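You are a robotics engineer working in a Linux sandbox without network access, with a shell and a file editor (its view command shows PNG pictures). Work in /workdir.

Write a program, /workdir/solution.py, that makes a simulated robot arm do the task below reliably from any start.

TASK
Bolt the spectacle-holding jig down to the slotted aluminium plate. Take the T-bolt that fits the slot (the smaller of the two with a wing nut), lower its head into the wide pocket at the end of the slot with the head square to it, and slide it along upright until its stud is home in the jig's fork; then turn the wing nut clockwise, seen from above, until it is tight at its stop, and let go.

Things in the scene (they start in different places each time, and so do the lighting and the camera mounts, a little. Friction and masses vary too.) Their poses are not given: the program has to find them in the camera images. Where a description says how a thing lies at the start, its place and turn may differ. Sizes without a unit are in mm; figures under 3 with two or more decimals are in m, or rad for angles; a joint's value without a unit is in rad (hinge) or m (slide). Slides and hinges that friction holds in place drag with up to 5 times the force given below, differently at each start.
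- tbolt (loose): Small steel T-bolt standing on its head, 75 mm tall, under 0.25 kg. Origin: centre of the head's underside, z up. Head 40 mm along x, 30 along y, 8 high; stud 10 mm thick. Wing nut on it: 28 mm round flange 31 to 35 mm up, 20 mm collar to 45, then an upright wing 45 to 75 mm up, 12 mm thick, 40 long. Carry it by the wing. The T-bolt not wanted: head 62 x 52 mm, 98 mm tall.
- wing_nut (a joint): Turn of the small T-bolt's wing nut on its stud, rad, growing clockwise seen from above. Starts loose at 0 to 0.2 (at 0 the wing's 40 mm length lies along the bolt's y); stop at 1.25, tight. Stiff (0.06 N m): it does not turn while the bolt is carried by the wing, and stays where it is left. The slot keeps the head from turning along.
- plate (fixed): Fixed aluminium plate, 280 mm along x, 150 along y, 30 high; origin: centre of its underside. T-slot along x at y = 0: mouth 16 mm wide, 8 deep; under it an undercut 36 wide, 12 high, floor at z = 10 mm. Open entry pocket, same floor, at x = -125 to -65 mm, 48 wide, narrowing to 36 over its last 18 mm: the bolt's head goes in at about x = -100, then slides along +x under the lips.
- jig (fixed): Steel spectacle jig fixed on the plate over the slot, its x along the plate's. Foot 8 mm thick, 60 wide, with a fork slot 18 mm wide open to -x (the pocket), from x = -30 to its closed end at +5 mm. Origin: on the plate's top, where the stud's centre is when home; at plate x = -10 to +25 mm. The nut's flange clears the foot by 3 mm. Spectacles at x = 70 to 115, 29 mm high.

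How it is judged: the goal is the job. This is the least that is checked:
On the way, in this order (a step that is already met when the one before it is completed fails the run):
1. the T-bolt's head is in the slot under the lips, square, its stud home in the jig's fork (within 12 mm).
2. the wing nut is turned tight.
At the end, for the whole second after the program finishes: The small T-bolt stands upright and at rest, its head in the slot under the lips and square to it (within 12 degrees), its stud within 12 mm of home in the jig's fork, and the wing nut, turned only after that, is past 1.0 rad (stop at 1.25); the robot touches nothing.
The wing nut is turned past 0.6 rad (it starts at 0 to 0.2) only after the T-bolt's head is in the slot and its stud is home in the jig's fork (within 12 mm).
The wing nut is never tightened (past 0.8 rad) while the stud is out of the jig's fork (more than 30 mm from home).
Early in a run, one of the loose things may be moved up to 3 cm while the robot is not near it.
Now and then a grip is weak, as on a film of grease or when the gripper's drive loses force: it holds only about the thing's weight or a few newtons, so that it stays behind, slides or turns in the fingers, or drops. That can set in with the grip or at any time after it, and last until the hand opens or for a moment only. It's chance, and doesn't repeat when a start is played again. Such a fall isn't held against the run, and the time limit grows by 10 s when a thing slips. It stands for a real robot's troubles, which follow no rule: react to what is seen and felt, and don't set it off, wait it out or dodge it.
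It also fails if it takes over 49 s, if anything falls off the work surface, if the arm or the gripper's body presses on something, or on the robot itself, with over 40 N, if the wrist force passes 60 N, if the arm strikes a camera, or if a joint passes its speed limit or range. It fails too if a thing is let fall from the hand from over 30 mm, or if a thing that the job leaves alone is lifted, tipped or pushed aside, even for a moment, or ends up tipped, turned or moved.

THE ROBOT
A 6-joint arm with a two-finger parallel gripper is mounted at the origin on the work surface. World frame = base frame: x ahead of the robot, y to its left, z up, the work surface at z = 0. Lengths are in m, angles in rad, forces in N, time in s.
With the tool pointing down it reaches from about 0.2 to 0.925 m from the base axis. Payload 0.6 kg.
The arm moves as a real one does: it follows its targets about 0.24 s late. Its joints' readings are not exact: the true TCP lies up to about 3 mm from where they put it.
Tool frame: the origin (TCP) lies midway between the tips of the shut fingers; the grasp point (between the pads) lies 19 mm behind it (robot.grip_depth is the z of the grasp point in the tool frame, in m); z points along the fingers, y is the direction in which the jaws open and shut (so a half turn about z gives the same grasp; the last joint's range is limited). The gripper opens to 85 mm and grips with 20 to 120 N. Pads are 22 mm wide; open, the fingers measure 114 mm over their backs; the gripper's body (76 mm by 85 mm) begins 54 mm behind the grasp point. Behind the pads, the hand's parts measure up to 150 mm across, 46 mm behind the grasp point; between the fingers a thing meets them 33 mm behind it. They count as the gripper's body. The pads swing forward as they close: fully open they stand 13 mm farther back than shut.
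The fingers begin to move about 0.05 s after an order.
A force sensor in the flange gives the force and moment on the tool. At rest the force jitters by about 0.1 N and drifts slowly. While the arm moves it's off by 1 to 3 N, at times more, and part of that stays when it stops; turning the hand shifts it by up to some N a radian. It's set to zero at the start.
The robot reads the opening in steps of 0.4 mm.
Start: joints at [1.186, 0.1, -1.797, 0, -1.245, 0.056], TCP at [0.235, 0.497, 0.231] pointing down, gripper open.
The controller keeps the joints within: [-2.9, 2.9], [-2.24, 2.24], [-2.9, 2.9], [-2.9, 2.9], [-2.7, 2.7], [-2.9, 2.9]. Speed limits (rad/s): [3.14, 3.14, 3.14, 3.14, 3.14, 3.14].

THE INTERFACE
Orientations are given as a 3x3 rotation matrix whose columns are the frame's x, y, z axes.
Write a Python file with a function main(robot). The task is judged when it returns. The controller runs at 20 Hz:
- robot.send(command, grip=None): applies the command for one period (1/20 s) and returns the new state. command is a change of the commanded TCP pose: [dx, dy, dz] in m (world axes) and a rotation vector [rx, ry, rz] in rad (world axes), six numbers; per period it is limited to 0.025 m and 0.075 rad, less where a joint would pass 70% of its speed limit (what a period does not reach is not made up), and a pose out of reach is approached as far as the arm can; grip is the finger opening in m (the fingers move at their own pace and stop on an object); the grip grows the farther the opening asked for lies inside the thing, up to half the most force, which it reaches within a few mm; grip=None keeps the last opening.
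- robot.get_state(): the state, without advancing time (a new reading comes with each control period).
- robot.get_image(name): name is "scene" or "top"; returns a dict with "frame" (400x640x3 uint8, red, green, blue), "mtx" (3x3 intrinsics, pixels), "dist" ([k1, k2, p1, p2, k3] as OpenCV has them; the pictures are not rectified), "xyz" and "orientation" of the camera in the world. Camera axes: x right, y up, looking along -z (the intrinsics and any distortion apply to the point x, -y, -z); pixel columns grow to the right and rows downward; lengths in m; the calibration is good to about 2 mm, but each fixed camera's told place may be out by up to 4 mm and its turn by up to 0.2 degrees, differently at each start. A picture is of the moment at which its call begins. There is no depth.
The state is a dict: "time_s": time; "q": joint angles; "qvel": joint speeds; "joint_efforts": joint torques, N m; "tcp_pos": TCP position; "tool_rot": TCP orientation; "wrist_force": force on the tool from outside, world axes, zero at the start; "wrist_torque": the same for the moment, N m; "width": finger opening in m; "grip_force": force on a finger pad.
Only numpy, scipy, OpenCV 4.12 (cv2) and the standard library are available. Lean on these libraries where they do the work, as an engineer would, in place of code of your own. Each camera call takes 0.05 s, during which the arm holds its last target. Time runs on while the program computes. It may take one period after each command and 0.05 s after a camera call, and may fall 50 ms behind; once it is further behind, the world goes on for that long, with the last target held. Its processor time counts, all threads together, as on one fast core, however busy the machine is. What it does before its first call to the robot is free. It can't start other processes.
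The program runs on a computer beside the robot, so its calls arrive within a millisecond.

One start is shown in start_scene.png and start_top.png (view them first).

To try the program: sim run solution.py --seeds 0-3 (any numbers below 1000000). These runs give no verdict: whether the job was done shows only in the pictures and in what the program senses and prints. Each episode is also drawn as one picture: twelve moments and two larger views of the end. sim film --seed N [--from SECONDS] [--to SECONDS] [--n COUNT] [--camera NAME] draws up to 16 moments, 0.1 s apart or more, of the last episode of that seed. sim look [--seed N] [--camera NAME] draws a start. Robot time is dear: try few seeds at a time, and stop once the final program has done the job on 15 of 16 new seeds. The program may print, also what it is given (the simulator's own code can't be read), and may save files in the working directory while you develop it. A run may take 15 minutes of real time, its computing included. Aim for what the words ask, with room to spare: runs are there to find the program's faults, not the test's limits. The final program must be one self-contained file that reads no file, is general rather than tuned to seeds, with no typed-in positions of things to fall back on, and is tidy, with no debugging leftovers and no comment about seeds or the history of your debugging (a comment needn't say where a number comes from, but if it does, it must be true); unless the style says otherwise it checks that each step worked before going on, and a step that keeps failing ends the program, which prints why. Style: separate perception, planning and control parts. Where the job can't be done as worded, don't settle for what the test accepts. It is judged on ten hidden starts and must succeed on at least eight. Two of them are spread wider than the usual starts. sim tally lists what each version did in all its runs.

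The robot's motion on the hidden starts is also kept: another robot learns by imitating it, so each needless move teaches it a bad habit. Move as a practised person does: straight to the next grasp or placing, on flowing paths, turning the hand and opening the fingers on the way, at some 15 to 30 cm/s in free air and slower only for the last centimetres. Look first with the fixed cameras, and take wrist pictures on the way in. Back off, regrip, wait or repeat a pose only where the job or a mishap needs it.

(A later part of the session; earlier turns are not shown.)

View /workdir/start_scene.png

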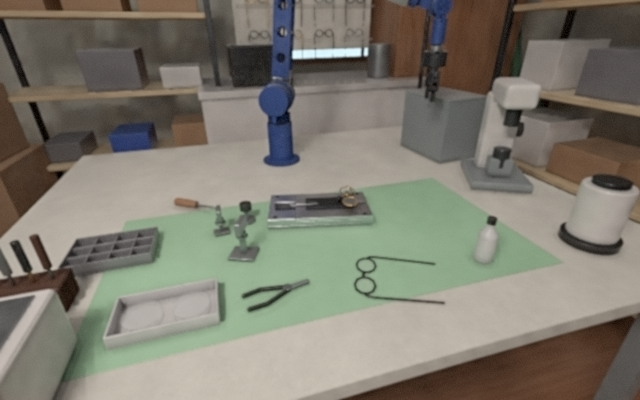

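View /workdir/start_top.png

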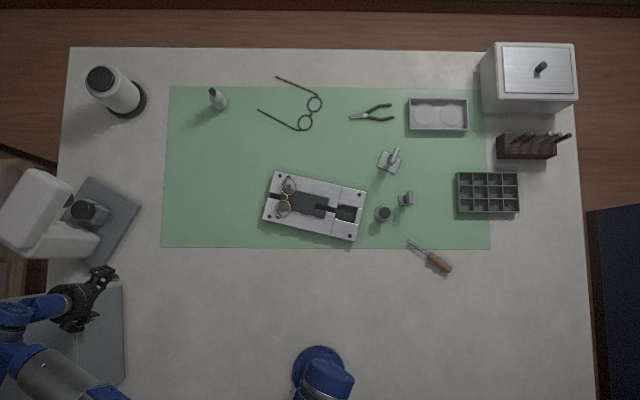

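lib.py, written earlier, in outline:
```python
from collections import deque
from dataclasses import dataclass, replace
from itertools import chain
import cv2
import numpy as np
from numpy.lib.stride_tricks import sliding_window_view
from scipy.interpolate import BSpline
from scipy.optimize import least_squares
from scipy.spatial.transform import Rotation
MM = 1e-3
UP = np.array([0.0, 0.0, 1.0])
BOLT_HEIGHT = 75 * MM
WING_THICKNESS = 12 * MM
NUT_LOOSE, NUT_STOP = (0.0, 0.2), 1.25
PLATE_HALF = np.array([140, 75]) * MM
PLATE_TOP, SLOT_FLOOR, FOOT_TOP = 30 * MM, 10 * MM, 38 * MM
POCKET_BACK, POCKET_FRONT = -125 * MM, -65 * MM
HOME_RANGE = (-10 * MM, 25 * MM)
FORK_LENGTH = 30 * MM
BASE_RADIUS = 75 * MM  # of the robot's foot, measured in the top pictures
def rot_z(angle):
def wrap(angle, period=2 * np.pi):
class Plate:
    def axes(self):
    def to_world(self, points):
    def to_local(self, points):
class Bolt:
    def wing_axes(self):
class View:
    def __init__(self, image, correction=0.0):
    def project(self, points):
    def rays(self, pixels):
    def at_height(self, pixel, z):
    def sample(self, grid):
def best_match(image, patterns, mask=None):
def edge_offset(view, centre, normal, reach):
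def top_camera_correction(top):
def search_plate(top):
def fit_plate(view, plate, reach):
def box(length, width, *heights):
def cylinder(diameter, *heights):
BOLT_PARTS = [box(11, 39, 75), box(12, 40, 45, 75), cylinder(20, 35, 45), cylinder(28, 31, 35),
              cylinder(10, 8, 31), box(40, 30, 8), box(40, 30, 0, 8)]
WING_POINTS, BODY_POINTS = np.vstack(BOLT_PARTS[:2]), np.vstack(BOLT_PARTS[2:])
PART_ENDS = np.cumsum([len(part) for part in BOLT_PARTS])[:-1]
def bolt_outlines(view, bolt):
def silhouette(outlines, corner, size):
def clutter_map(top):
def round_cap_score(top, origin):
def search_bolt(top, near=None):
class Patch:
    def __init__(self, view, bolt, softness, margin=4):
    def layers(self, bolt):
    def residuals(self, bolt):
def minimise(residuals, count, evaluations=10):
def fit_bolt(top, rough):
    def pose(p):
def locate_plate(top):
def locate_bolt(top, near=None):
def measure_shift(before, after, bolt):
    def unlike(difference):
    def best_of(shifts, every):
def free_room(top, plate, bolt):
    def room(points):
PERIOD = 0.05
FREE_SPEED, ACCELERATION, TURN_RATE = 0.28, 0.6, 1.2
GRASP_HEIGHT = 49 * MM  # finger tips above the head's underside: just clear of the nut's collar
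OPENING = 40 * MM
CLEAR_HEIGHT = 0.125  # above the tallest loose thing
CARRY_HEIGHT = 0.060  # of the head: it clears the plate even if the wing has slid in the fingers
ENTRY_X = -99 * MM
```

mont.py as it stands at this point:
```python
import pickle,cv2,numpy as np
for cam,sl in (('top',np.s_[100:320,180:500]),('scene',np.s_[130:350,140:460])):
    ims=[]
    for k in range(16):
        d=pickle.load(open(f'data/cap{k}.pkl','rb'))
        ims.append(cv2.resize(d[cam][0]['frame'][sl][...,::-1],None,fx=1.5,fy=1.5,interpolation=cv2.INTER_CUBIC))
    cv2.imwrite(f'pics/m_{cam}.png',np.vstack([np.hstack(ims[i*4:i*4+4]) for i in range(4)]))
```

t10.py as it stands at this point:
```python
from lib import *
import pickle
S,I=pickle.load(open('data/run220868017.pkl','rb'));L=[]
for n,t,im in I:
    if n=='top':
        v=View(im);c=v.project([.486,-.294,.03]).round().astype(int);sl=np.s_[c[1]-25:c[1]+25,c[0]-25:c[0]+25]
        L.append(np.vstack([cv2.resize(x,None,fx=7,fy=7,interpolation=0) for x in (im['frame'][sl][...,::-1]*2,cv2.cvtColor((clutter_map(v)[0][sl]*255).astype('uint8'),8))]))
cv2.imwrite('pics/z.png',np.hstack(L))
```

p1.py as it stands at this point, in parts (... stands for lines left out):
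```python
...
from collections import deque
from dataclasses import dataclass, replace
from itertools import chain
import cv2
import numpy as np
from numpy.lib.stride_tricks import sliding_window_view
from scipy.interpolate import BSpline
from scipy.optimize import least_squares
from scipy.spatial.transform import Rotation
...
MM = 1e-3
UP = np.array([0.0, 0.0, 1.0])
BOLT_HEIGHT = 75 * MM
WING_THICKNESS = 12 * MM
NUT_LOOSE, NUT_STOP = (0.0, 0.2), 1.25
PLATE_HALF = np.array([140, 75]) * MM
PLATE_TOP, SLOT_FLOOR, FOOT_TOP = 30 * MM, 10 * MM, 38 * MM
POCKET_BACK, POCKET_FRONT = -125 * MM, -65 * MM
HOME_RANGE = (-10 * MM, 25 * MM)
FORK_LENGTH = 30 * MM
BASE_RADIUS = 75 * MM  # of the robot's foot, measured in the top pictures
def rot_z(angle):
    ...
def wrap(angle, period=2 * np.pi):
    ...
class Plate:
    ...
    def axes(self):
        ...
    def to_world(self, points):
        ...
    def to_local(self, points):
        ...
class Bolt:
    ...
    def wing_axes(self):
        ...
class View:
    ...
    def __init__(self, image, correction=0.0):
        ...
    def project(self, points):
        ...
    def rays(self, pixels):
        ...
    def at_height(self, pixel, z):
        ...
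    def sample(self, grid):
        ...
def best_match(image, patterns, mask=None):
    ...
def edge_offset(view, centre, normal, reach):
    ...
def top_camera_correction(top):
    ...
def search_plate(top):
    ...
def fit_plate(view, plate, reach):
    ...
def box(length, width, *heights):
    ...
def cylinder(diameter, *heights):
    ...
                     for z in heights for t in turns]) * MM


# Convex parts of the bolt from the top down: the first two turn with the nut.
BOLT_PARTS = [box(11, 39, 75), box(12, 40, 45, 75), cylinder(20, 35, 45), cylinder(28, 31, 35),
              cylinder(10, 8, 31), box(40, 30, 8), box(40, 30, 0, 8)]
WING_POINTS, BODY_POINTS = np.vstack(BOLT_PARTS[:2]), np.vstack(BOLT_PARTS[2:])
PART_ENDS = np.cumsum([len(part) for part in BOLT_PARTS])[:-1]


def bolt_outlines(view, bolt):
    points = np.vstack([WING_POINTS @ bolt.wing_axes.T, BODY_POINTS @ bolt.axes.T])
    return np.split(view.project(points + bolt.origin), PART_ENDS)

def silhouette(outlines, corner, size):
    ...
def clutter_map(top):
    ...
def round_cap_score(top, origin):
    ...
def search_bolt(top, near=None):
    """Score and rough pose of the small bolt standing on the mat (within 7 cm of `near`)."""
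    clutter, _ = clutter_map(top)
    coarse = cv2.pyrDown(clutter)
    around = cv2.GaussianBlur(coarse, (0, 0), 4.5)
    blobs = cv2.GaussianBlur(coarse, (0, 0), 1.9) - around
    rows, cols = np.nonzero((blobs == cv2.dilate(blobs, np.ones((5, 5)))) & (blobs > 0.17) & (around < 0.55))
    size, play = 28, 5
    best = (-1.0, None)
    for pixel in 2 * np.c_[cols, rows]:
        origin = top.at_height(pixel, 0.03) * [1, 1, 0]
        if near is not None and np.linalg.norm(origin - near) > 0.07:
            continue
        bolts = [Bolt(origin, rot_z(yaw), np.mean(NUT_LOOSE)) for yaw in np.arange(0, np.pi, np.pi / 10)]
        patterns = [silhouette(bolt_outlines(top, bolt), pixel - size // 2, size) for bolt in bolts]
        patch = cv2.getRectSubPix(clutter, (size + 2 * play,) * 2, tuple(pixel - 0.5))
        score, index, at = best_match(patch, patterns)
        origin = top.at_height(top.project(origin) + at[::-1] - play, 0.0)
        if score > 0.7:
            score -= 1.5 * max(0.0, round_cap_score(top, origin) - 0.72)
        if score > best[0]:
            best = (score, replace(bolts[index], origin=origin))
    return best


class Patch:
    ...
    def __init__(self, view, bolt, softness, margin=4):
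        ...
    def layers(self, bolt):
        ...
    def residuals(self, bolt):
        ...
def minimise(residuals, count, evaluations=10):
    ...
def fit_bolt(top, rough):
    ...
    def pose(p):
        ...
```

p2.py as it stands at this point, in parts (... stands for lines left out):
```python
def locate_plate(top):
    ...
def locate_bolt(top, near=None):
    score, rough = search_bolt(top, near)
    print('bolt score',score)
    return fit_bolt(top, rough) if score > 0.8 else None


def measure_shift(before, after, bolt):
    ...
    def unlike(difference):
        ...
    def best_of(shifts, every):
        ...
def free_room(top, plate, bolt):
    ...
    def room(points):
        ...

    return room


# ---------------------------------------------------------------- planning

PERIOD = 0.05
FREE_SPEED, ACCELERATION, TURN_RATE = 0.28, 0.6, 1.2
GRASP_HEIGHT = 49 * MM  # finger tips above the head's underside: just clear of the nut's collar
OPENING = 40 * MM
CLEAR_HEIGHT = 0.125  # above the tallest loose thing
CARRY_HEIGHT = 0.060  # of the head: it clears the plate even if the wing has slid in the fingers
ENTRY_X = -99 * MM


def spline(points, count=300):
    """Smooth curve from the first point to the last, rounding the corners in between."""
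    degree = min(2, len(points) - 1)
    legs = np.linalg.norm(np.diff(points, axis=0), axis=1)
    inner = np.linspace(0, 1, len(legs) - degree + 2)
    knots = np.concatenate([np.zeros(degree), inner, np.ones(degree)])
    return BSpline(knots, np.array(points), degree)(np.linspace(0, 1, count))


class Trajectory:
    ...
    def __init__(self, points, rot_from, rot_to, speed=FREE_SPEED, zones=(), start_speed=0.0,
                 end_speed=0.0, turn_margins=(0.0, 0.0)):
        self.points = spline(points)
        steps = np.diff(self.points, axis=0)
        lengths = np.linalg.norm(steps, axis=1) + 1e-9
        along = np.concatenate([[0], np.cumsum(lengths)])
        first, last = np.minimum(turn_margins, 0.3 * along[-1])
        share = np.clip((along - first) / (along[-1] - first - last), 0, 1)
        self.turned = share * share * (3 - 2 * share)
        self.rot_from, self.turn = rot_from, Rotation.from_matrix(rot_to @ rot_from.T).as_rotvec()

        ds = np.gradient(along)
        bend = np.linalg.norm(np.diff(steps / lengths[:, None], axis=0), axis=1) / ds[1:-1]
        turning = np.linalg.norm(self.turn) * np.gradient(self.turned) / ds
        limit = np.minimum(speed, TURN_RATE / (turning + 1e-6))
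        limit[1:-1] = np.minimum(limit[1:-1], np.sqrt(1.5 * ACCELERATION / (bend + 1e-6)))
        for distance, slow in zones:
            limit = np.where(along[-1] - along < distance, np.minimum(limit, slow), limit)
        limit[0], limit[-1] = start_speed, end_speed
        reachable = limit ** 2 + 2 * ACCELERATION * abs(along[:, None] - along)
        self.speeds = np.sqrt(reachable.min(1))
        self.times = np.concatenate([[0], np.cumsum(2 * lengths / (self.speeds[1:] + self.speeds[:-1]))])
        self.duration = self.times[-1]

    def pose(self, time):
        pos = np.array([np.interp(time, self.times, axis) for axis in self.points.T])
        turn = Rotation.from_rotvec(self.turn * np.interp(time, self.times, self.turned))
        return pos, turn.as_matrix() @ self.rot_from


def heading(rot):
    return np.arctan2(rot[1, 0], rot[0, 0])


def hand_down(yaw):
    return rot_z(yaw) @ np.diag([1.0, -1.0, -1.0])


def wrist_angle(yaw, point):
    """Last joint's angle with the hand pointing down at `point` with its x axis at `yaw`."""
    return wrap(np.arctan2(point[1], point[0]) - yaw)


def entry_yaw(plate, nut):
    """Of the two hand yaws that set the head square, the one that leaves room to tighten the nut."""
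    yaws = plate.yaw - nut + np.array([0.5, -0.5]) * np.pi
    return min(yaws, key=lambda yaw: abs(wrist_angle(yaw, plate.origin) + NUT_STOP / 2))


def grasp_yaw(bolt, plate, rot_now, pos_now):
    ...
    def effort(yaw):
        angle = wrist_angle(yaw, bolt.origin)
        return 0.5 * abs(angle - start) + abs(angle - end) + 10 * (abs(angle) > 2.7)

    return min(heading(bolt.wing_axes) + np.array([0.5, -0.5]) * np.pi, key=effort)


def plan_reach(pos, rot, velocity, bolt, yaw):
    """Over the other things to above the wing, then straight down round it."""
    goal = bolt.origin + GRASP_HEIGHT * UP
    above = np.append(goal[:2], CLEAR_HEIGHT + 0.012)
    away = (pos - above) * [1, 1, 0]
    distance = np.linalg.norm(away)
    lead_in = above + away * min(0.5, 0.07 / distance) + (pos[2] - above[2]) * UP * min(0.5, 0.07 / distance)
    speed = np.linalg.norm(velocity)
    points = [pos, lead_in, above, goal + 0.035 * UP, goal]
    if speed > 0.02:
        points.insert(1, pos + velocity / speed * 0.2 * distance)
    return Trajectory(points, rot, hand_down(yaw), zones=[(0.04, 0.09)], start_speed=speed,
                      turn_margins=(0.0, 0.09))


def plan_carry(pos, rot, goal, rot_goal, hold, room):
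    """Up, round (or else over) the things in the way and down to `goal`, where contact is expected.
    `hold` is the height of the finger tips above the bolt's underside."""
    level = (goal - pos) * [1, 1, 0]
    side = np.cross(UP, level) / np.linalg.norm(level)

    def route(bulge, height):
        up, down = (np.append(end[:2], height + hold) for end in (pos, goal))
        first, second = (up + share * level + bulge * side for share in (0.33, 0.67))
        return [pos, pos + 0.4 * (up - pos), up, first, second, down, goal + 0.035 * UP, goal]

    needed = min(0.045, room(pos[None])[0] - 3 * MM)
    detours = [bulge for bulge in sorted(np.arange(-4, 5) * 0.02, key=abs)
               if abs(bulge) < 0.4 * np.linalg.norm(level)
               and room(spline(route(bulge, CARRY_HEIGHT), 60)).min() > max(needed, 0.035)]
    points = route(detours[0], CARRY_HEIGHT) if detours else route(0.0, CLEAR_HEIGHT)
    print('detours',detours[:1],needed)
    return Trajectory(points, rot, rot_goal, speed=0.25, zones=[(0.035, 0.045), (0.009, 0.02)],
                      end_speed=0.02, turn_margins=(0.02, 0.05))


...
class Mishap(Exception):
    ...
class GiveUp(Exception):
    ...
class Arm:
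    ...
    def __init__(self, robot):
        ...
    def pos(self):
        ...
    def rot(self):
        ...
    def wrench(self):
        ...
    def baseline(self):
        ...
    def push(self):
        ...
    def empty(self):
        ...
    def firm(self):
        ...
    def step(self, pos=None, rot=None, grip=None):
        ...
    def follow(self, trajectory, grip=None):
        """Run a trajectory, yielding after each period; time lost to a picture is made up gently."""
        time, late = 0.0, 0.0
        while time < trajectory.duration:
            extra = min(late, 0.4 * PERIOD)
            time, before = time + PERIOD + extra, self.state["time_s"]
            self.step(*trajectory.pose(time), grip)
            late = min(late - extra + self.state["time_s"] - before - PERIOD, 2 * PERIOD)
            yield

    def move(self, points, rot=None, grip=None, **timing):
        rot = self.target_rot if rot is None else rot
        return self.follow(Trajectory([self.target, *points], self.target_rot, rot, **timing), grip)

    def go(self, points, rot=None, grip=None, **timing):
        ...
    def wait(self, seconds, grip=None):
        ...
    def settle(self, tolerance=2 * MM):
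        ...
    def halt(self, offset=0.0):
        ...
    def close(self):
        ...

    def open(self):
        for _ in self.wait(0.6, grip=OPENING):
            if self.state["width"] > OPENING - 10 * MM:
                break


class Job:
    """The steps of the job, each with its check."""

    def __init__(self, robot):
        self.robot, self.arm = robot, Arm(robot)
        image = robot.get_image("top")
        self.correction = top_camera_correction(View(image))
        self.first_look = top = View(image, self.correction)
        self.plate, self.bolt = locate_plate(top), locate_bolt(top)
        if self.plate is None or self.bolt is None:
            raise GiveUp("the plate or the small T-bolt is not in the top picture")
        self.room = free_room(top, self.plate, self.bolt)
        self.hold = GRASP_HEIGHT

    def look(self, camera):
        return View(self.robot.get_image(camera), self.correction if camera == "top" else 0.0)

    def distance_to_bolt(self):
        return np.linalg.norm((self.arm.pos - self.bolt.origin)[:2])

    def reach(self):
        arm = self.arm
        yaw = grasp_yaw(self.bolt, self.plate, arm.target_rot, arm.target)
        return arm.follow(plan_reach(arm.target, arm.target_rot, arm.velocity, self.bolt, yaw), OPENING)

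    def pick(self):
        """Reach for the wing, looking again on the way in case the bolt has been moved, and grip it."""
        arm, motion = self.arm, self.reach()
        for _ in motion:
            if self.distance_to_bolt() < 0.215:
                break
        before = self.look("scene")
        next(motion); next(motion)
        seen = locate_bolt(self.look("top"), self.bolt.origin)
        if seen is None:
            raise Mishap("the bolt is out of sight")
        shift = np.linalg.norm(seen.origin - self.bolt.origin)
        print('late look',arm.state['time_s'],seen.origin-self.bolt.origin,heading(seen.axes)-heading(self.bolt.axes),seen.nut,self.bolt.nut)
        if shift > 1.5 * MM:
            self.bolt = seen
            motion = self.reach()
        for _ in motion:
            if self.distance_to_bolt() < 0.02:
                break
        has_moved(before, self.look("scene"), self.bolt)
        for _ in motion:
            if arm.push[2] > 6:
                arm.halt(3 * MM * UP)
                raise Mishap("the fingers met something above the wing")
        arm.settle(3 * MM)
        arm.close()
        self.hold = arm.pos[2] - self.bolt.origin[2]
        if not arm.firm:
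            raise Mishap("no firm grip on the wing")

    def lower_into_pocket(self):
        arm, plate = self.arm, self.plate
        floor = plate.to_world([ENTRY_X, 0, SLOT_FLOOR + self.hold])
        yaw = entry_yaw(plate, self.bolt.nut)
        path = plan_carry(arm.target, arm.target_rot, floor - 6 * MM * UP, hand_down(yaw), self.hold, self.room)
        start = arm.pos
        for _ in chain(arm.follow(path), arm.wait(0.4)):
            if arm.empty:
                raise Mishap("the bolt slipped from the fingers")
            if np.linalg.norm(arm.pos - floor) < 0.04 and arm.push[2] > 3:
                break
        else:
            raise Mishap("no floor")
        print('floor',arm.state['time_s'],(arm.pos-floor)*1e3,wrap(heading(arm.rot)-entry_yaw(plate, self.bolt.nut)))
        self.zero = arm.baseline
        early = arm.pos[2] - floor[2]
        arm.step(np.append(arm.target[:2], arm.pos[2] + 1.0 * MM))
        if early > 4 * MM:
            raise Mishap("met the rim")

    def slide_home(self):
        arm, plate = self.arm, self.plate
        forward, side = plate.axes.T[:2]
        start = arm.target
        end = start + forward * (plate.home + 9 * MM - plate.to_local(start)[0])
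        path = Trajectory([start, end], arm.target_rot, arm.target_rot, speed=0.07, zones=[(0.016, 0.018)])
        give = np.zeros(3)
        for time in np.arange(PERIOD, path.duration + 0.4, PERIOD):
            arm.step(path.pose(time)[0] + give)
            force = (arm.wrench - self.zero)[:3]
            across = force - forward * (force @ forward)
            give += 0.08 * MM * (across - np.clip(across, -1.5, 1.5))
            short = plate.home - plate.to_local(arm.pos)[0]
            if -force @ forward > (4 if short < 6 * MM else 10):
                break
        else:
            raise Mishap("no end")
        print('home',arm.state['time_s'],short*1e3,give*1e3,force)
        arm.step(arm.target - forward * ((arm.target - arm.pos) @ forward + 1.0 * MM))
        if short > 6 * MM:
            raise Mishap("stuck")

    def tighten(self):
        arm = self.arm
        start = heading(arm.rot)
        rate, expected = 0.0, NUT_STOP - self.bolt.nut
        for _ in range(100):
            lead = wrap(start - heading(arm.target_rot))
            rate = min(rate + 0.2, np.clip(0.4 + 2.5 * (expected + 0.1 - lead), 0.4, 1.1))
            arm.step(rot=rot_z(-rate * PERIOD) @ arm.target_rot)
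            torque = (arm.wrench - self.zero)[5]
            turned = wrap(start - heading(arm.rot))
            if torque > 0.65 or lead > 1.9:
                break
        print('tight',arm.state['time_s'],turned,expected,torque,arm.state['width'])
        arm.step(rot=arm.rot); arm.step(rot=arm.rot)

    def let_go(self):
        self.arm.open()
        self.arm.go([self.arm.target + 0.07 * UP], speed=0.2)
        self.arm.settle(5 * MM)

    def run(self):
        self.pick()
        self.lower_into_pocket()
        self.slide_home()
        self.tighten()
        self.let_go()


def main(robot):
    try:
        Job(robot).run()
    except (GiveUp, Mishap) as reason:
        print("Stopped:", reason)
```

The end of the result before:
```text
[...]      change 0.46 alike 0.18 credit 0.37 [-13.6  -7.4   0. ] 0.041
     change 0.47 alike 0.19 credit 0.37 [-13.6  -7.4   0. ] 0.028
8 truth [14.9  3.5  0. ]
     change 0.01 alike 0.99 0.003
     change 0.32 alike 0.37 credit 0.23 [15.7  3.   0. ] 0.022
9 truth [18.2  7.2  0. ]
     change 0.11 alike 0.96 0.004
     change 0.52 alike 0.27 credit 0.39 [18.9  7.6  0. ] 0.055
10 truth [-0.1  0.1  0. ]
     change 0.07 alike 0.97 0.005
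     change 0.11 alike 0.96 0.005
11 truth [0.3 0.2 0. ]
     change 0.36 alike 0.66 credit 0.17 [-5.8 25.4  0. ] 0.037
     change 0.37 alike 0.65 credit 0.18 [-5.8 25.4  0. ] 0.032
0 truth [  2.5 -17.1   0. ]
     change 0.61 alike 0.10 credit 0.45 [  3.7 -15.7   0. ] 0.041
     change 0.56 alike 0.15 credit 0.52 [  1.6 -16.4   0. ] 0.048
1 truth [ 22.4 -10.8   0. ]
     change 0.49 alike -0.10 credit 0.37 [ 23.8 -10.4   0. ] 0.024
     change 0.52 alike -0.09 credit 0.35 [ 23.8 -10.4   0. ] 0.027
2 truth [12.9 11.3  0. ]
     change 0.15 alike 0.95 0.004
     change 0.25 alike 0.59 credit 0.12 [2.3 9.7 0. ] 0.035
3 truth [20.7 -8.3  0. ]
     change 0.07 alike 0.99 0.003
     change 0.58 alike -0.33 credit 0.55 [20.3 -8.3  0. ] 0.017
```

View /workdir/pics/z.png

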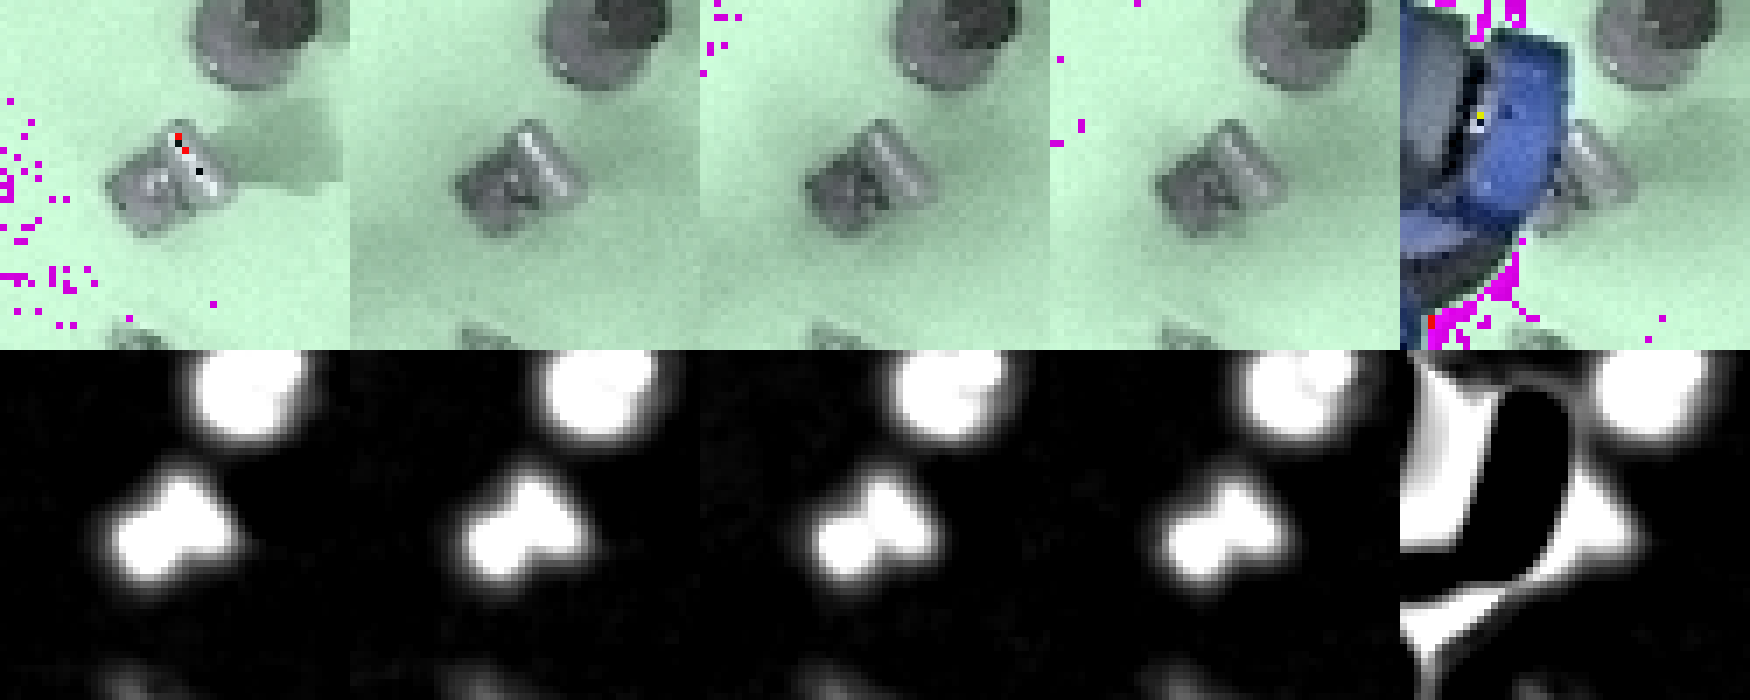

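```bash
cd /workdir; cat > t11.py <<'E'
from lib import *
import pickle,re,lib,glob
V=[pickle.load(open(f'data/cap{k}.pkl','rb'))['top'][0] for k in range(16)]
V+=[im for n,t,im in pickle.load(open('data/run220868017.pkl','rb'))[1] if n=='top'][1:4]
R=[]
for k,im in enumerate(V):
    top=View(im);clutter,_=clutter_map(top);coarse = cv2.pyrDown(clutter)
    around = cv2.GaussianBlur(coarse, (0, 0), 4.5);blobs = cv2.GaussianBlur(coarse, (0, 0), 1.9) - around
    rows, cols = np.nonzero((blobs == cv2.dilate(blobs, np.ones((5, 5)))) & (blobs > 0.17) & (around < 0.55))
    size,play=28,5;b=search_bolt(top)[1]
    for pixel in 2*np.c_[cols,rows]:
        o=top.at_height(pixel,.03)*[1,1,0]
        patch = cv2.getRectSubPix(clutter, (size + 2 * play,) * 2, tuple(pixel - 0.5))
        s,i,at=best_match(patch,[silhouette(bolt_outlines(top,Bolt(o,rot_z(y),.1)),pixel-14,28) for y in np.arange(10)*np.pi/10])
        if s<.78: continue
        r=[best_match(patch,[silhouette([top.project(p+o) for p in m],pixel-14,28)])[0] for m in ([cylinder(46,0,6),cylinder(30,45,60)],[cylinder(44,0,6),cylinder(28,45,60)],[cylinder(40,0,70)],[cylinder(36,0,90)])]
        o2=top.at_height(top.project(o) + at[::-1] - play, 0.0)
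        R.append((np.linalg.norm(o-b.origin)<.025,o[1]>0,k,'%.2f'%s,np.round(s-np.array(r),3),'%.2f'%round_cap_score(top,o2)))
for r in sorted(R,key=lambda r:r[:3]):print(*r)
E
python3 t11.py
```

```text
False False 0 0.93 [-0.046 -0.043 -0.018  0.006] 0.91
False False 1 0.93 [-0.037 -0.036 -0.007  0.017] 0.91
False False 2 0.93 [-0.033 -0.038  0.019  0.051] 0.86
False False 3 0.89 [-0.061 -0.056  0.011  0.059] 0.89
False False 4 0.94 [-0.04  -0.041 -0.005  0.016] 0.89
False False 5 0.91 [-0.052 -0.055  0.008  0.066] 0.84
False False 6 0.92 [-0.044 -0.048 -0.009  0.023] 0.83
False False 7 0.92 [-0.04  -0.036 -0.009  0.012] 0.89
False False 8 0.93 [-0.048 -0.048 -0.015  0.01 ] 0.90
False False 9 0.95 [-0.024 -0.021 -0.006  0.005] 0.94
False False 10 0.93 [-0.034 -0.039 -0.009  0.018] 0.90
False False 11 0.94 [-0.033 -0.034 -0.008  0.009] 0.85
False False 12 0.92 [-0.05  -0.046  0.001  0.052] 0.84
False False 13 0.94 [-0.024 -0.029  0.     0.017] 0.93
False False 14 0.91 [-0.049 -0.034 -0.011  0.027] 0.82
False False 15 0.92 [-0.046 -0.037  0.006  0.042] 0.82
False False 16 0.91 [-0.049 -0.053  0.012  0.068] 0.83
False False 17 0.91 [-0.048 -0.053  0.009  0.065] 0.83
False False 18 0.92 [-0.044 -0.049  0.009  0.06 ] 0.85
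False True 0 0.94 [0.008 0.012 0.005 0.071] 0.86
False True 1 0.94 [0.012 0.017 0.009 0.062] 0.90
False True 2 0.80 [ 0.016 -0.008  0.12   0.168] 0.53
False True 3 0.94 [-0.01  -0.001 -0.024  0.031] 0.90
False True 4 0.93 [0.012 0.019 0.012 0.067] 0.85
False True 5 0.94 [0.005 0.008 0.004 0.065] 0.89
False True 7 0.96 [ 0.021  0.031 -0.008  0.031] 0.90
False True 9 0.94 [0.01  0.017 0.005 0.06 ] 0.83
False True 10 0.95 [ 0.009  0.012 -0.006  0.037] 0.88
False True 11 0.97 [0.025 0.027 0.    0.046] 0.90
False True 12 0.96 [ 0.026  0.039 -0.001  0.045] 0.92
False True 13 0.82 [-0.011 -0.02   0.038  0.09 ] 0.88
False True 14 0.83 [-0.009 -0.026  0.04   0.104] 0.87
False True 15 0.95 [ 0.012  0.015 -0.008  0.046] 0.90
False True 16 0.94 [0.009 0.012 0.006 0.067] 0.88
False True 17 0.94 [0.011 0.014 0.007 0.068] 0.89
False True 18 0.94 [0.009 0.013 0.005 0.066] 0.89
True False 0 0.96 [0.023 0.014 0.037 0.04 ] 0.62
True False 1 0.95 [0.014 0.    0.039 0.031] 0.48
True False 2 0.97 [0.014 0.006 0.005 0.007] 0.64
True False 3 0.97 [0.048 0.038 0.041 0.064] 0.46
True False 4 0.96 [0.03  0.014 0.064 0.069] 0.64
True False 5 0.93 [0.045 0.043 0.002 0.009] 0.73
True False 6 0.94 [0.053 0.045 0.045 0.036] 0.65
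True False 7 0.98 [0.03  0.026 0.041 0.04 ] 0.56
True False 8 0.97 [0.016 0.009 0.034 0.039] 0.37
True False 9 0.97 [0.026 0.016 0.076 0.094] 0.49
True False 10 0.98 [0.02  0.017 0.042 0.047] 0.58
True False 11 0.96 [0.049 0.043 0.052 0.046] 0.59
True False 12 0.98 [0.014 0.01  0.022 0.017] 0.52
True False 13 0.96 [0.024 0.014 0.061 0.058] 0.65
True False 14 0.98 [0.027 0.024 0.063 0.082] 0.40
True False 15 0.86 [0.06  0.056 0.039 0.045] 0.49
True False 15 0.85 [0.057 0.057 0.031 0.029] 0.49
True False 16 0.93 [0.059 0.053 0.013 0.016] 0.77
True False 17 0.92 [0.05  0.048 0.009 0.011] 0.77
True False 18 0.91 [0.041 0.034 0.013 0.01 ] 0.79
```

```bash
cd /workdir; python3 - <<'E'
s=open('p1.py').read()
s=s.replace('''            score -= 1.5 * max(0.0, round_cap_score(top, origin) - 0.72)
''','''            knob = silhouette([top.project(part + bolts[0].origin) for part in KNOB_PARTS], pixel - size // 2, size)
            score -= 2.0 * max(0.0, best_match(patch, [knob])[0] - score)
            if near is None:
                score -= 1.5 * max(0.0, round_cap_score(top, origin) - 0.73)
''').replace("> 0.07:","> 0.048:").replace("within 7 cm of","close to")
s=s.replace('''PART_ENDS =''','''KNOB_PARTS = [cylinder(46, 0, 6), cylinder(30, 45, 60)]  # the look-alike with a round foot and knob
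PART_ENDS =''')
open('p1.py','w').write(s)
s=open('p2.py').read()
def sub(a,b,new):
    global s
    i=s.index(a); j=s.index(b,i) if b else len(s); s=s[:i]+new+s[j:]
s=s.replace("score > 0.8 else","score > 0.76 else")
sub('def plan_reach','def plan_carry','''def plan_reach(pos, rot, velocity, bolt, yaw):
    """Over the other things to above the wing, then straight down round it."""
    goal = bolt.origin + GRASP_HEIGHT * UP
    distance, speed = np.linalg.norm((pos - goal)[:2]), np.linalg.norm(velocity)
    if distance > 0.06:
        above = np.append(goal[:2], max(CLEAR_HEIGHT + 0.012, goal[2] + 0.06))
        points = [pos, above + (pos - above) * min(0.5, 0.07 / distance), above, goal + 0.035 * UP, goal]
        if speed > 0.02:
            points.insert(1, pos + velocity / speed * 0.2 * distance)
    else:
        above = np.append(goal[:2], max(pos[2] - 0.01, goal[2] + 0.045))
        points, speed = [pos, above, goal + 0.03 * UP, goal], min(speed, 0.08)
    return Trajectory(points, rot, hand_down(yaw), zones=[(0.04, 0.09)], start_speed=speed,
                      turn_margins=(0.0, 0.09))


''')
sub('class Job',None,'''class Job:
    """The steps of the job, each with its check and its remedy."""

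    def __init__(self, robot):
        self.robot, self.arm = robot, Arm(robot)
        image = robot.get_image("top")
        self.correction = top_camera_correction(View(image))
        self.first_top = top = View(image, self.correction)
        self.scene = self.look("scene")
        self.plate, self.bolt = locate_plate(top), locate_bolt(top)
        if self.plate is None or self.bolt is None:
            raise GiveUp("the plate or the small T-bolt is not in the top picture")
        self.room = free_room(top, self.plate, self.bolt)
        self.hold = GRASP_HEIGHT  # finger tips above the held bolt's underside
        self.unloaded = np.zeros(6)  # the sensor's reading with the bolt hanging free over the slot

    def look(self, camera):
        return View(self.robot.get_image(camera), self.correction if camera == "top" else 0.0)

    def reach(self):
        arm = self.arm
        yaw = grasp_yaw(self.bolt, self.plate, arm.target_rot, arm.target)
        return arm.follow(plan_reach(arm.target, arm.target_rot, arm.velocity, self.bolt, yaw), OPENING)

    def continue_to(self, motion, distance):
        for _ in motion:
            if np.linalg.norm((self.arm.pos - self.bolt.origin)[:2]) < distance:
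                break

    def watchful_reach(self):
        """Start the reach and follow the bolt if it is moved: from above while the arm leaves it
        in view, then from the side. Returns the rest of the motion."""
        motion = self.reach()
        self.continue_to(motion, 0.19)
        seen = locate_bolt(self.look("top"), self.bolt.origin)
        if seen is not None and np.linalg.norm(seen.origin - self.bolt.origin) > 4 * MM:
            print('top saw',(seen.origin - self.bolt.origin)*1e3)
            self.bolt = replace(seen, nut=(seen.nut + self.bolt.nut) / 2)
            return self.reach()
        self.continue_to(motion, 0.045)
        shift = measure_shift(self.scene, self.look("scene"), self.bolt)
        if shift is None:
            raise Mishap("the bolt has been moved out of sight")
        if not shift.any():
            return motion
        self.bolt = replace(self.bolt, origin=self.bolt.origin + shift)
        return self.reach()

    def look_again(self):
        """Swing the open hand aside until the top camera has a clear view, and find the bolt."""
        arm = self.arm
        arm.open()
        above = np.append(arm.target[:2], max(arm.target[2], CLEAR_HEIGHT + 0.02))
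        aside = rot_z(0.2 / np.linalg.norm(above[:2])) @ above
        arm.go([above, aside] if above[2] > arm.target[2] + MM else [aside])
        arm.settle(0.015)
        self.bolt = locate_bolt(self.look("top"))
        if self.bolt is None:
            raise GiveUp("the small T-bolt is not standing anywhere in view")

    def grip(self):
        """Close on the wing; a weak grip is let go and taken again."""
        for _ in range(3):
            self.arm.close()
            if self.arm.firm:
                return
            print('weak grip',self.arm.state['time_s'],self.arm.state['width'],self.arm.state['grip_force'])
            if self.arm.empty:
                break
            self.arm.open()
        raise Mishap("no firm grip on the wing")

    def pick(self, motion):
        arm = self.arm
        for _ in motion:
            if arm.push[2] > 6:
                arm.halt(3 * MM * UP)
                raise Mishap("the fingers met something above the wing")
        arm.settle(3 * MM)
        self.grip()
        self.hold = arm.pos[2] - self.bolt.origin[2]

    def carry(self, spot, yaw):
        """Carry the bolt and set its head down on `spot`; returns how much too early it touched."""
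        arm = self.arm
        start, goal = arm.pos, spot + self.hold * UP
        path = plan_carry(arm.target, arm.target_rot, goal - 6 * MM * UP, hand_down(yaw), self.hold, self.room)
        for _ in chain(arm.follow(path), arm.wait(0.4)):
            if arm.empty:
                raise Mishap("the bolt slipped from the fingers")
            arriving = np.linalg.norm((arm.pos - goal)[:2]) < 0.01
            if arriving and arm.push[2] > 3:
                self.unloaded = arm.baseline
                early = arm.pos[2] - goal[2]
                arm.step(np.append(arm.target[:2], arm.pos[2] + 1.0 * MM))
                print('floor',arm.state['time_s'],(arm.pos-goal)*1e3)
                return early
        raise Mishap("the bolt met no floor")

    def regrip(self, drop=0.0, turn=0.0):
        """Let the bolt stand in the plate and take its wing afresh."""
        arm = self.arm
        arm.open()
        if drop or turn:
            arm.go([arm.target - (drop + 0.1 * MM) * UP], rot_z(turn) @ arm.target_rot, speed=0.06)
            arm.settle()
        self.grip()
        self.hold = arm.pos[2] - SLOT_FLOOR

    def lower_into_pocket(self):
        plate = self.plate
        early = self.carry(plate.to_world([ENTRY_X, 0, SLOT_FLOOR]), entry_yaw(plate, self.bolt.nut))
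        if early > 14 * MM:
            self.arm.go([self.arm.target + 0.01 * UP])
            self.hold += early - (PLATE_TOP - SLOT_FLOOR)
            self.carry(self.bolt.origin, heading(self.arm.target_rot))
            raise Mishap("the head did not go into the pocket")
        if early > 4 * MM or not self.arm.firm:
            self.regrip(drop=early)

    def slide(self):
        """Push along the slot, giving way to the walls; returns whether the stud came home."""
        arm, plate = self.arm, self.plate
        forward = plate.axes[:, 0]
        start = arm.target
        end = start + forward * (plate.home + 11 * MM - plate.to_local(start)[0])
        path = Trajectory([start, end], arm.target_rot, arm.target_rot, speed=0.07, zones=[(0.015, 0.018)],
                          end_speed=0.018)
        give = np.zeros(3)
        for time in np.arange(PERIOD, path.duration + 0.4, PERIOD):
            arm.step(path.pose(time)[0] + give)
            force = (arm.wrench - self.unloaded)[:3]
            across = force - forward * (force @ forward)
            if time > 0.3:
                give += 0.08 * MM * (across - np.clip(across, -1.5, 1.5))
            short = plate.home - plate.to_local(arm.pos)[0]
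            blocked = -force @ forward > (4 if short < 6 * MM else 10)
            if blocked or not arm.firm:
                break
        print('home',arm.state['time_s'],short*1e3,give*1e3,force,arm.firm)
        arm.step(arm.target - forward * ((arm.target - arm.pos) @ forward + 1.5 * MM))
        return blocked and abs(short + 2 * MM) < 6 * MM and arm.firm

    def slide_home(self):
        for _ in range(4):
            if self.slide():
                return
            self.regrip(drop=self.arm.target[2] - SLOT_FLOOR - GRASP_HEIGHT)
        raise GiveUp("the stud does not slide home")

    def turn(self, start):
        """Turn clockwise until the nut stops or the grip fails; returns whether the nut is tight."""
        arm = self.arm
        rate, expected = 0.0, NUT_STOP - self.bolt.nut
        while True:
            lead = wrap(start - heading(arm.target_rot))
            rate = min(rate + 0.2, np.clip(0.35 + 3.0 * (expected + 0.15 - lead), 0.35, 1.1))
            arm.step(rot=rot_z(-rate * PERIOD) @ arm.target_rot)
            torque = (arm.wrench - self.unloaded)[5]
            turned = wrap(start - heading(arm.rot))
            stopped = torque > (0.5 if turned > expected else 1.0)
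            if stopped or not arm.firm or turned > expected + 0.5:
                break
        print('tight',arm.state['time_s'],turned-expected,torque,arm.state['width'],arm.firm)
        tight = stopped and arm.firm and turned > expected
        arm.step(rot=arm.rot)
        arm.step(rot=arm.rot)
        return tight

    def tighten(self):
        arm = self.arm
        start = heading(arm.rot)
        for _ in range(3):
            if self.turn(start):
                return
            self.regrip(turn=0.3)
        raise GiveUp("the wing nut does not come tight")

    def let_go(self):
        self.arm.open()
        self.arm.go([self.arm.target + 0.06 * UP], speed=0.2)
        self.arm.settle(5 * MM)

    def run(self):
        for attempt in range(4):
            try:
                if attempt:
                    self.look_again()
                self.pick(self.reach() if attempt else self.watchful_reach())
                self.lower_into_pocket()
                break
            except Mishap as mishap:
                print("Mishap:", mishap, self.arm.state['time_s'])
        else:
            raise GiveUp("the T-bolt could not be brought into the pocket")
        self.slide_home()
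        self.tighten()
        self.let_go()


def main(robot):
    try:
        Job(robot).run()
    except (GiveUp, Mishap) as reason:
        print("Stopped:", reason)
''')
open('p2.py','w').write(s)
E
cat > r.sh <<'E'
cat p1.py p2.py log.py > dev.py; cat p1.py p2.py > lib.py; sim run ${2:-dev.py} --seeds $1 | grep -v 'printed:\|drawn' | sed 's/peaks (.*limit)://; s/np.float64//g; s/\([0-9]\.[0-9][0-9][0-9]\)[0-9]*/\1/g' | tee -a all.txt
E
bash r.sh 4-15
```

```text
seed 4: ran (15.25 s)
   {'wrist_N': 10.43, 'joint_speed': 0.33}
    bolt score 0.965
    bolt score 0.930
    top saw [17.529 -8.969  0.        ]
    detours [(0.0)] 0.040
    floor 8.45 [ 1.066  0.685  -0.026]
    home 10.9 -6.919 [0. 0. 0.] [-1.423 -4.379   0.645] True
    tight 12.8 0.203 0.829 0.010 True
    LOG data/run221206725.pkl
seed 5: ran (14.67 s, 0.07 s of it while the program computed)
   {'wrist_N': 11.73, 'joint_speed': 0.33}
    bolt score 0.927
    bolt score 0.904
    change 0.02 alike 0.99
    detours [] 0.025
    floor 8.275 [ 1.410  0.507 -0.020 ]
    home 10.325 -4.791 [0. 0. 0.] [ 0.208 -4.871  0.177] True
    tight 12.225 0.203 0.705 0.010 True
    LOG data/run221197898.pkl
seed 6: ran (14.75 s)
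   {'wrist_N': 12.93, 'joint_speed': 0.33}
    bolt score 0.981
    bolt score 0.983
    change 0.62 alike 0.08
    credit 0.47 [23.3 -2.3  0. ]
    detours [(0.0)] 0.045
    floor 8.0 [1.069  0.773 0.127]
    home 10.4 -2.569 [0. 0. 0.] [-0.607 -4.125  0.813] True
    tight 12.3 0.190 0.519 0.010 True
    LOG data/run221198988.pkl
seed 7: ran (13.6 s)
   {'wrist_N': 12.12, 'joint_speed': 0.46}
    bolt score 0.936
    bolt score 0.921
    change 0.46 alike 0.17
    credit 0.36 [-13.6  -7.4   0. ]
    detours [(0.0)] 0.037
    floor 7.25 [1.248 0.399 0.089 ]
    home 9.25 -2.109 [0.421 0.         0.        ] [ 1.896 -4.670 -0.317 ] True
    tight 11.15 0.215 0.710 0.010 True
    LOG data/run221200706.pkl
seed 8: ran (14.8 s)
   {'wrist_N': 14.66, 'joint_speed': 0.33}
    bolt score 0.973
    bolt score 0.957
    top saw [14.855  3.538  0.        ]
    detours [] 0.029
    floor 8.1 [1.352 0.665 0.066 ]
    home 10.45 -3.267 [0. 0. 0.] [ 0.836 -4.356 -0.244] True
    tight 12.35 0.197 0.598 0.010 True
    LOG data/run221251104.pkl
seed 9: ran (14.65 s, 0.05 s of it while the program computed)
   {'wrist_N': 12.42, 'joint_speed': 0.33}
    bolt score 0.966
    bolt score 0.965
    top saw [18.143  7.057  0.        ]
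    detours [(0.08)] 0.045
    floor 8.05 [0.784 0.512 0.214]
    home 10.35 -3.239 [0. 0. 0.] [ 0.906 -5.077 -1.274] True
    tight 12.2 0.203 0.668 0.010 True
    LOG data/run221252696.pkl
seed 10: ran (13.8 s, 0.05 s of it while the program computed)
   {'wrist_N': 12.12, 'joint_speed': 0.33}
    bolt score 0.980
    bolt score 0.981
    change 0.11 alike 0.96
    detours [(0.0)] 0.045
    floor 7.2 [ 0.723  0.681 -0.304]
    home 9.5 -5.543 [-0.001  0.          0.        ] [-1.978 -3.983 -0.018] True
    tight 11.35 0.192 0.759 0.011 True
    LOG data/run221252700.pkl
seed 11: ran (16.86 s, 0.16 s of it while the program computed)
   {'wrist_N': 11.88, 'joint_speed': 0.33}
    bolt score 0.963
    bolt score 0.955
    change 0.37 alike 0.66
    credit 0.17 [-5.8 25.4  0. ]
    Mishap: the bolt has been moved out of sight 3.258
    bolt score 0.961
    detours [] 0.043
    floor 10.608 [1.122 0.726 0.002]
    home 12.608 -3.372 [0. 0. 0.] [-0.604 -4.319 -0.543] True
    tight 14.408 0.195 0.630 0.010 True
    LOG data/run221271740.pkl
seed 12: ran (13.3 s)
   {'wrist_N': 10.63, 'joint_speed': 0.33}
    bolt score 0.976
    bolt score 0.977
    change 0.37 alike 0.02
    credit 0.34 [-12.7   9.    0. ]
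    detours [(0.0)] 0.045
    floor 6.85 [ 0.877  0.592 -0.466]
    home 9.05 -4.498 [0. 0. 0.] [-0.619 -4.444  1.007] True
    tight 10.85 0.203 0.734 0.011 True
    LOG data/run221304425.pkl
seed 13: ran (13.2 s, 0.05 s of it while the program computed)
   {'wrist_N': 8.85, 'joint_speed': 0.33}
    bolt score 0.957
    bolt score 0.950
    top saw [ -6.534 -27.044   0.        ]
    detours [(0.0)] 0.045
    floor 6.95 [0.787   0.466 0.022]
    home 8.95 -4.434 [0. 0. 0.] [-0.588 -4.610  0.313 ] True
    tight 10.75 0.202 0.608 0.010 True
    LOG data/run221300761.pkl
seed 14: ran (13.61 s, 0.06 s of it while the program computed)
   {'wrist_N': 9.62, 'joint_speed': 0.33}
    bolt score 0.977
    bolt score 0.961
    top saw [21.163 -5.555  0.        ]
    detours [(0.0)] 0.039
    floor 7.158 [0.775 0.652 0.046]
    home 9.358 -1.733 [0. 0. 0.] [ 0.801 -4.559   0.128] True
    tight 11.158 0.205 0.543 0.010 True
    LOG data/run221304189.pkl
seed 15: stopped at 3.81 s: the force at the wrist passed 60 N (3.81 s, 0.05 s of it while the program computed)
   {'wrist_N': 68.56, 'joint_speed': 0.55}
    bolt score 0.858
12 run
```

```bash
cd /workdir; sim film --seed 15 --from 2.3 --to 3.8 --n 16 --camera scene; tail -c 300 all.txt
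```

```text
picture: /workdir/pics/part_0_15.png
1.733 [0. 0. 0.] [ 0.801 -4.559   0.128] True
    tight 11.158 0.205 0.543 0.010 True
    LOG data/run221304189.pkl
seed 15: stopped at 3.81 s: the force at the wrist passed 60 N (3.81 s, 0.05 s of it while the program computed)
   {'wrist_N': 68.56, 'joint_speed': 0.55}
    bolt score 0.858
12 run
```

View /workdir/pics/part_0_15.png

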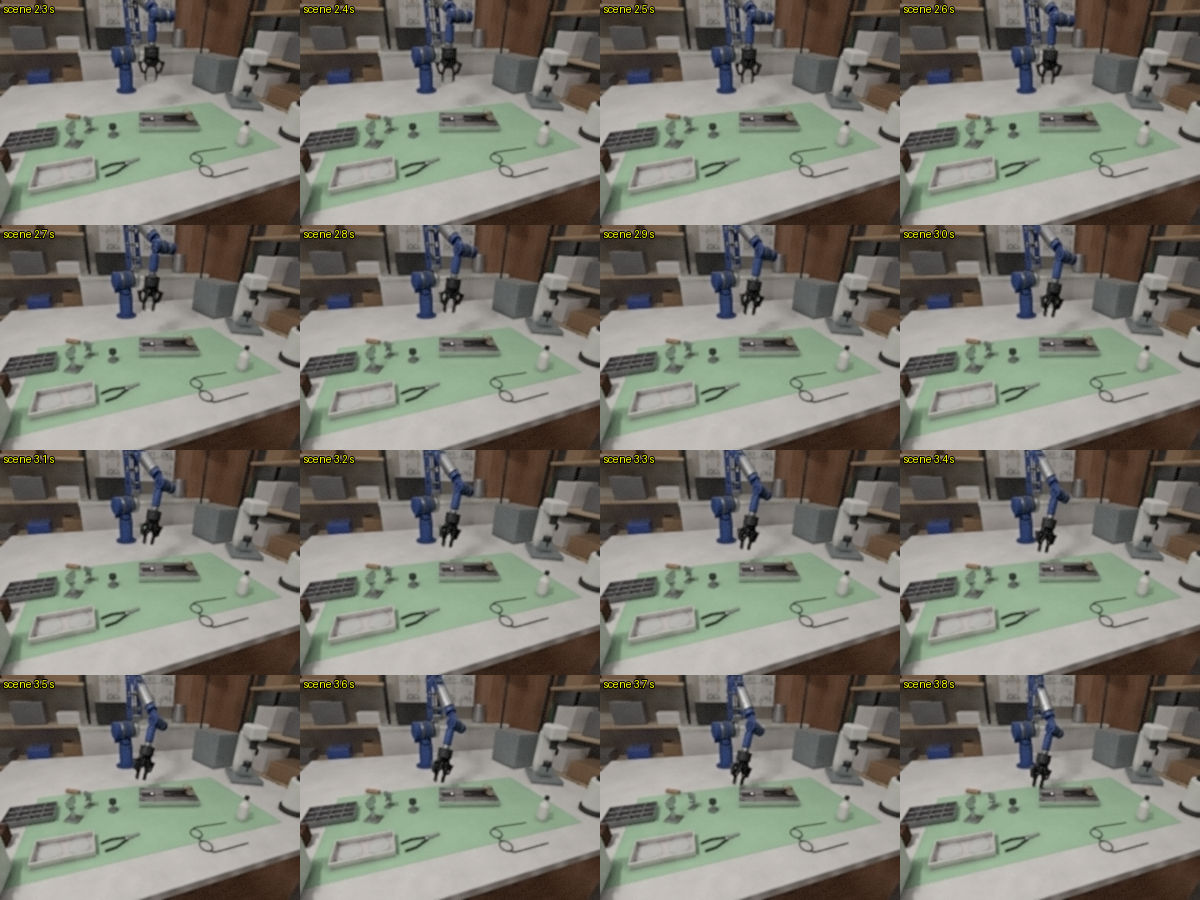

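```bash
cd /workdir; python3 - <<'E'
s=open('p2.py').read()
def sub(a,b,new):
    global s
    i=s.index(a); j=s.index(b,i) if b else len(s); s=s[:i]+new+s[j:]
def rep(a,b):
    global s
    assert a in s,a
    s=s.replace(a,b)
rep("self.rot_from, self.turn = rot_from, Rotation.from_matrix(rot_to @ rot_from.T).as_rotvec()","self.rot_from, self.turn = rot_from, hand_turn(points[0], rot_from, points[-1], rot_to)")
i=s.index('def heading');j=s.index('def entry_yaw');blk=s[i:j];s=s[:i]+s[j:]
rep('def spline',blk+'''def hand_turn(pos_from, rot_from, pos_to, rot_to):
    """Rotation vector between two hand poses, the way round that keeps the last joint in its range."""
    turn = Rotation.from_matrix(rot_to @ rot_from.T).as_rotvec()
    swing = wrap(np.arctan2(pos_to[1], pos_to[0]) - np.arctan2(pos_from[1], pos_from[0]))
    about_z = swing - wrist_angle(heading(rot_to), pos_to) + wrist_angle(heading(rot_from), pos_from)
    if abs(about_z - turn[2]) > np.pi:
        turn *= 1 - 2 * np.pi / np.linalg.norm(turn)
    return turn


def spline''')
rep("0.28, 0.6, 1.2","0.28, 0.6, 1.3")
rep('''            late = min(late - extra + self.state["time_s"] - before - PERIOD, 2 * PERIOD)
''','''            late = min(late - extra + self.state["time_s"] - before - PERIOD, 2 * PERIOD)
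            if self.rot[:, 2] @ self.target_rot[:, 2] < np.cos(0.1 + 0.4 * np.linalg.norm(trajectory.turn[:2])):
                raise GiveUp("the arm cannot follow its path")
            if np.linalg.norm(self.push) > 15 and self.push @ self.velocity < 0:
                self.halt()
                raise Mishap("the hand ran into something")
''')
rep("plate.home + 11 * MM","plate.home + 15 * MM")
rep("zones=[(0.015, 0.018)]","zones=[(0.018, 0.02)]");rep("end_speed=0.018","end_speed=0.02")
rep("abs(short + 2 * MM) < 6 * MM","short < 4 * MM")
open('p2.py','w').write(s)
E
cat > dips.py <<'E'
import pickle,glob,numpy as np,sys
for f in sorted(glob.glob('data/run*.pkl'))[-int(sys.argv[1]):]:
    S,I=pickle.load(open(f,'rb'));g=None;on=False;o=[]
    for s in S:
        if s['grip'] is not None:g=s['grip']
        if g==0 and s['grip_force']>50:on=True
        if g!=0:on=False
        if on and (s['grip_force']<50 or abs(s['width']-.0107)>.001):o.append('%.2f:%.0f/%.1f'%(s['time_s'],s['grip_force'],s['width']*1e3))
    if o:print(f,*o)
E
python3 dips.py 30; bash r.sh 15-26 | grep -v 'bolt score\|change\|detours'
```

```text
seed 15: ran (15.2 s, 0.05 s of it while the program computed)
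   {'wrist_N': 14.46, 'joint_speed': 0.33}
    credit 0.44 [18.7 15.7  0. ]
    floor 8.8 [0.916 0.604 0.144]
    home 10.95 -2.759 [0. 0. 0.] [-1.085 -4.865  0.878] True
    tight 12.75 0.203 0.670 0.010 True
    LOG data/run221433714.pkl
seed 16: ran (14.05 s, 0.05 s of it while the program computed)
   {'wrist_N': 9.43, 'joint_speed': 0.33}
    top saw [ -7.370 -16.996   0.        ]
    floor 7.45 [ 0.934  0.648 -0.280]
    home 9.7 -5.090 [0. 0. 0.] [-0.620 -4.644  0.730] True
    tight 11.6 0.195 0.500 0.010 True
    LOG data/run221429554.pkl
seed 17: ran (14.9 s)
   {'wrist_N': 9.2, 'joint_speed': 0.33}
    credit 0.53 [  0.7 -16.4   0. ]
    floor 8.6 [0.645 0.559 0.276]
    home 10.55 -3.319 [0. 0. 0.] [-0.070 -4.306 -0.339] True
    tight 12.45 0.204 0.735 0.010 True
    LOG data/run221433723.pkl
seed 18: ran (14.31 s, 0.06 s of it while the program computed)
   {'wrist_N': 10.72, 'joint_speed': 0.33}
    top saw [ 2.878 30.227  0.        ]
    floor 7.508 [ 1.346  0.717  -0.258]
    home 9.958 -4.303 [0. 0. 0.] [-1.300 -6.325  0.862] True
    tight 11.858 0.205 0.771 0.010 True
    LOG data/run221431033.pkl
seed 19: ran (14.4 s, 0.05 s of it while the program computed)
   {'wrist_N': 12.93, 'joint_speed': 0.33}
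    credit 0.42 [18.7 12.   0. ]
    floor 8.05 [0.942 0.509 0.423]
    home 10.05 -2.717 [0. 0. 0.] [-0.368  -5.652 -0.031] True
    tight 11.95 0.197 0.527 0.010 True
    LOG data/run221494753.pkl
seed 20: ran (15.4 s, 0.1 s of it while the program computed)
   {'wrist_N': 13.58, 'joint_speed': 0.33}
    top saw [ -0.781 -23.772   0.        ]
    floor 9.0 [1.125 0.692 0.495 ]
    home 11.05 -3.216 [0. 0. 0.] [ 0.558  -5.070  0.202] True
    tight 12.95 0.211 0.768 0.010 True
    LOG data/run221496642.pkl
seed 21: ran (14.69 s, 0.09 s of it while the program computed)
   {'wrist_N': 10.85, 'joint_speed': 0.33}
    top saw [ 15.385 -26.226   0.        ]
    floor 8.191 [ 1.266  0.522  -0.096]
    home 10.391 -4.148 [0. 0. 0.] [-0.625 -4.682 -0.392] True
    tight 12.241 0.208 0.727 0.010 True
    LOG data/run221499355.pkl
seed 22: ran (7.6 s, 0.05 s of it while the program computed)
   {'wrist_N': 36.19, 'joint_speed': 0.21}
    Mishap: the hand ran into something 4.35
    Mishap: the hand ran into something 4.65
    Mishap: the hand ran into something 4.8
    Stopped: the small T-bolt is not standing anywhere in view
    LOG data/run221472755.pkl
seed 23: ran (15.1 s)
   {'wrist_N': 9.1, 'joint_speed': 0.33}
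    top saw [ 10.526 -21.322   0.        ]
    floor 8.5 [ 0.905  0.566 -0.079]
    home 10.8 -6.037 [-0.537  0.          0.        ] [-3.082 -4.390  0.329] True
    tight 12.65 0.216 0.759 0.010 True
    LOG data/run221530332.pkl
seed 24: ran (14.05 s)
   {'wrist_N': 12.54, 'joint_speed': 0.41}
    top saw [-10.126 -28.208   0.        ]
    floor 7.6 [1.305 0.446 0.179]
    home 9.7 -2.545 [0. 0. 0.] [ 0.141 -5.066 -0.014] True
    tight 11.6 0.209 0.678 0.010 True
    LOG data/run221545525.pkl
seed 25: ran (13.75 s)
   {'wrist_N': 11.17, 'joint_speed': 0.44}
    floor 7.5 [ 1.044  0.488 -0.296]
    home 9.35 -3.225 [0.214 0.         0.        ] [ 1.620 -4.662 -0.185] True
    tight 11.3 0.207 0.577 0.011 True
    LOG data/run221546136.pkl
seed 26: ran (15.07 s, 0.07 s of it while the program computed)
   {'wrist_N': 14.53, 'joint_speed': 0.33}
    floor 8.525 [0.993 0.557  0.259]
    home 10.875 -5.111 [0. 0. 0.] [ 0.971 -4.946 -0.482] True
    tight 12.625 0.186 0.618 0.010 True
    LOG data/run221555966.pkl
12 run
```

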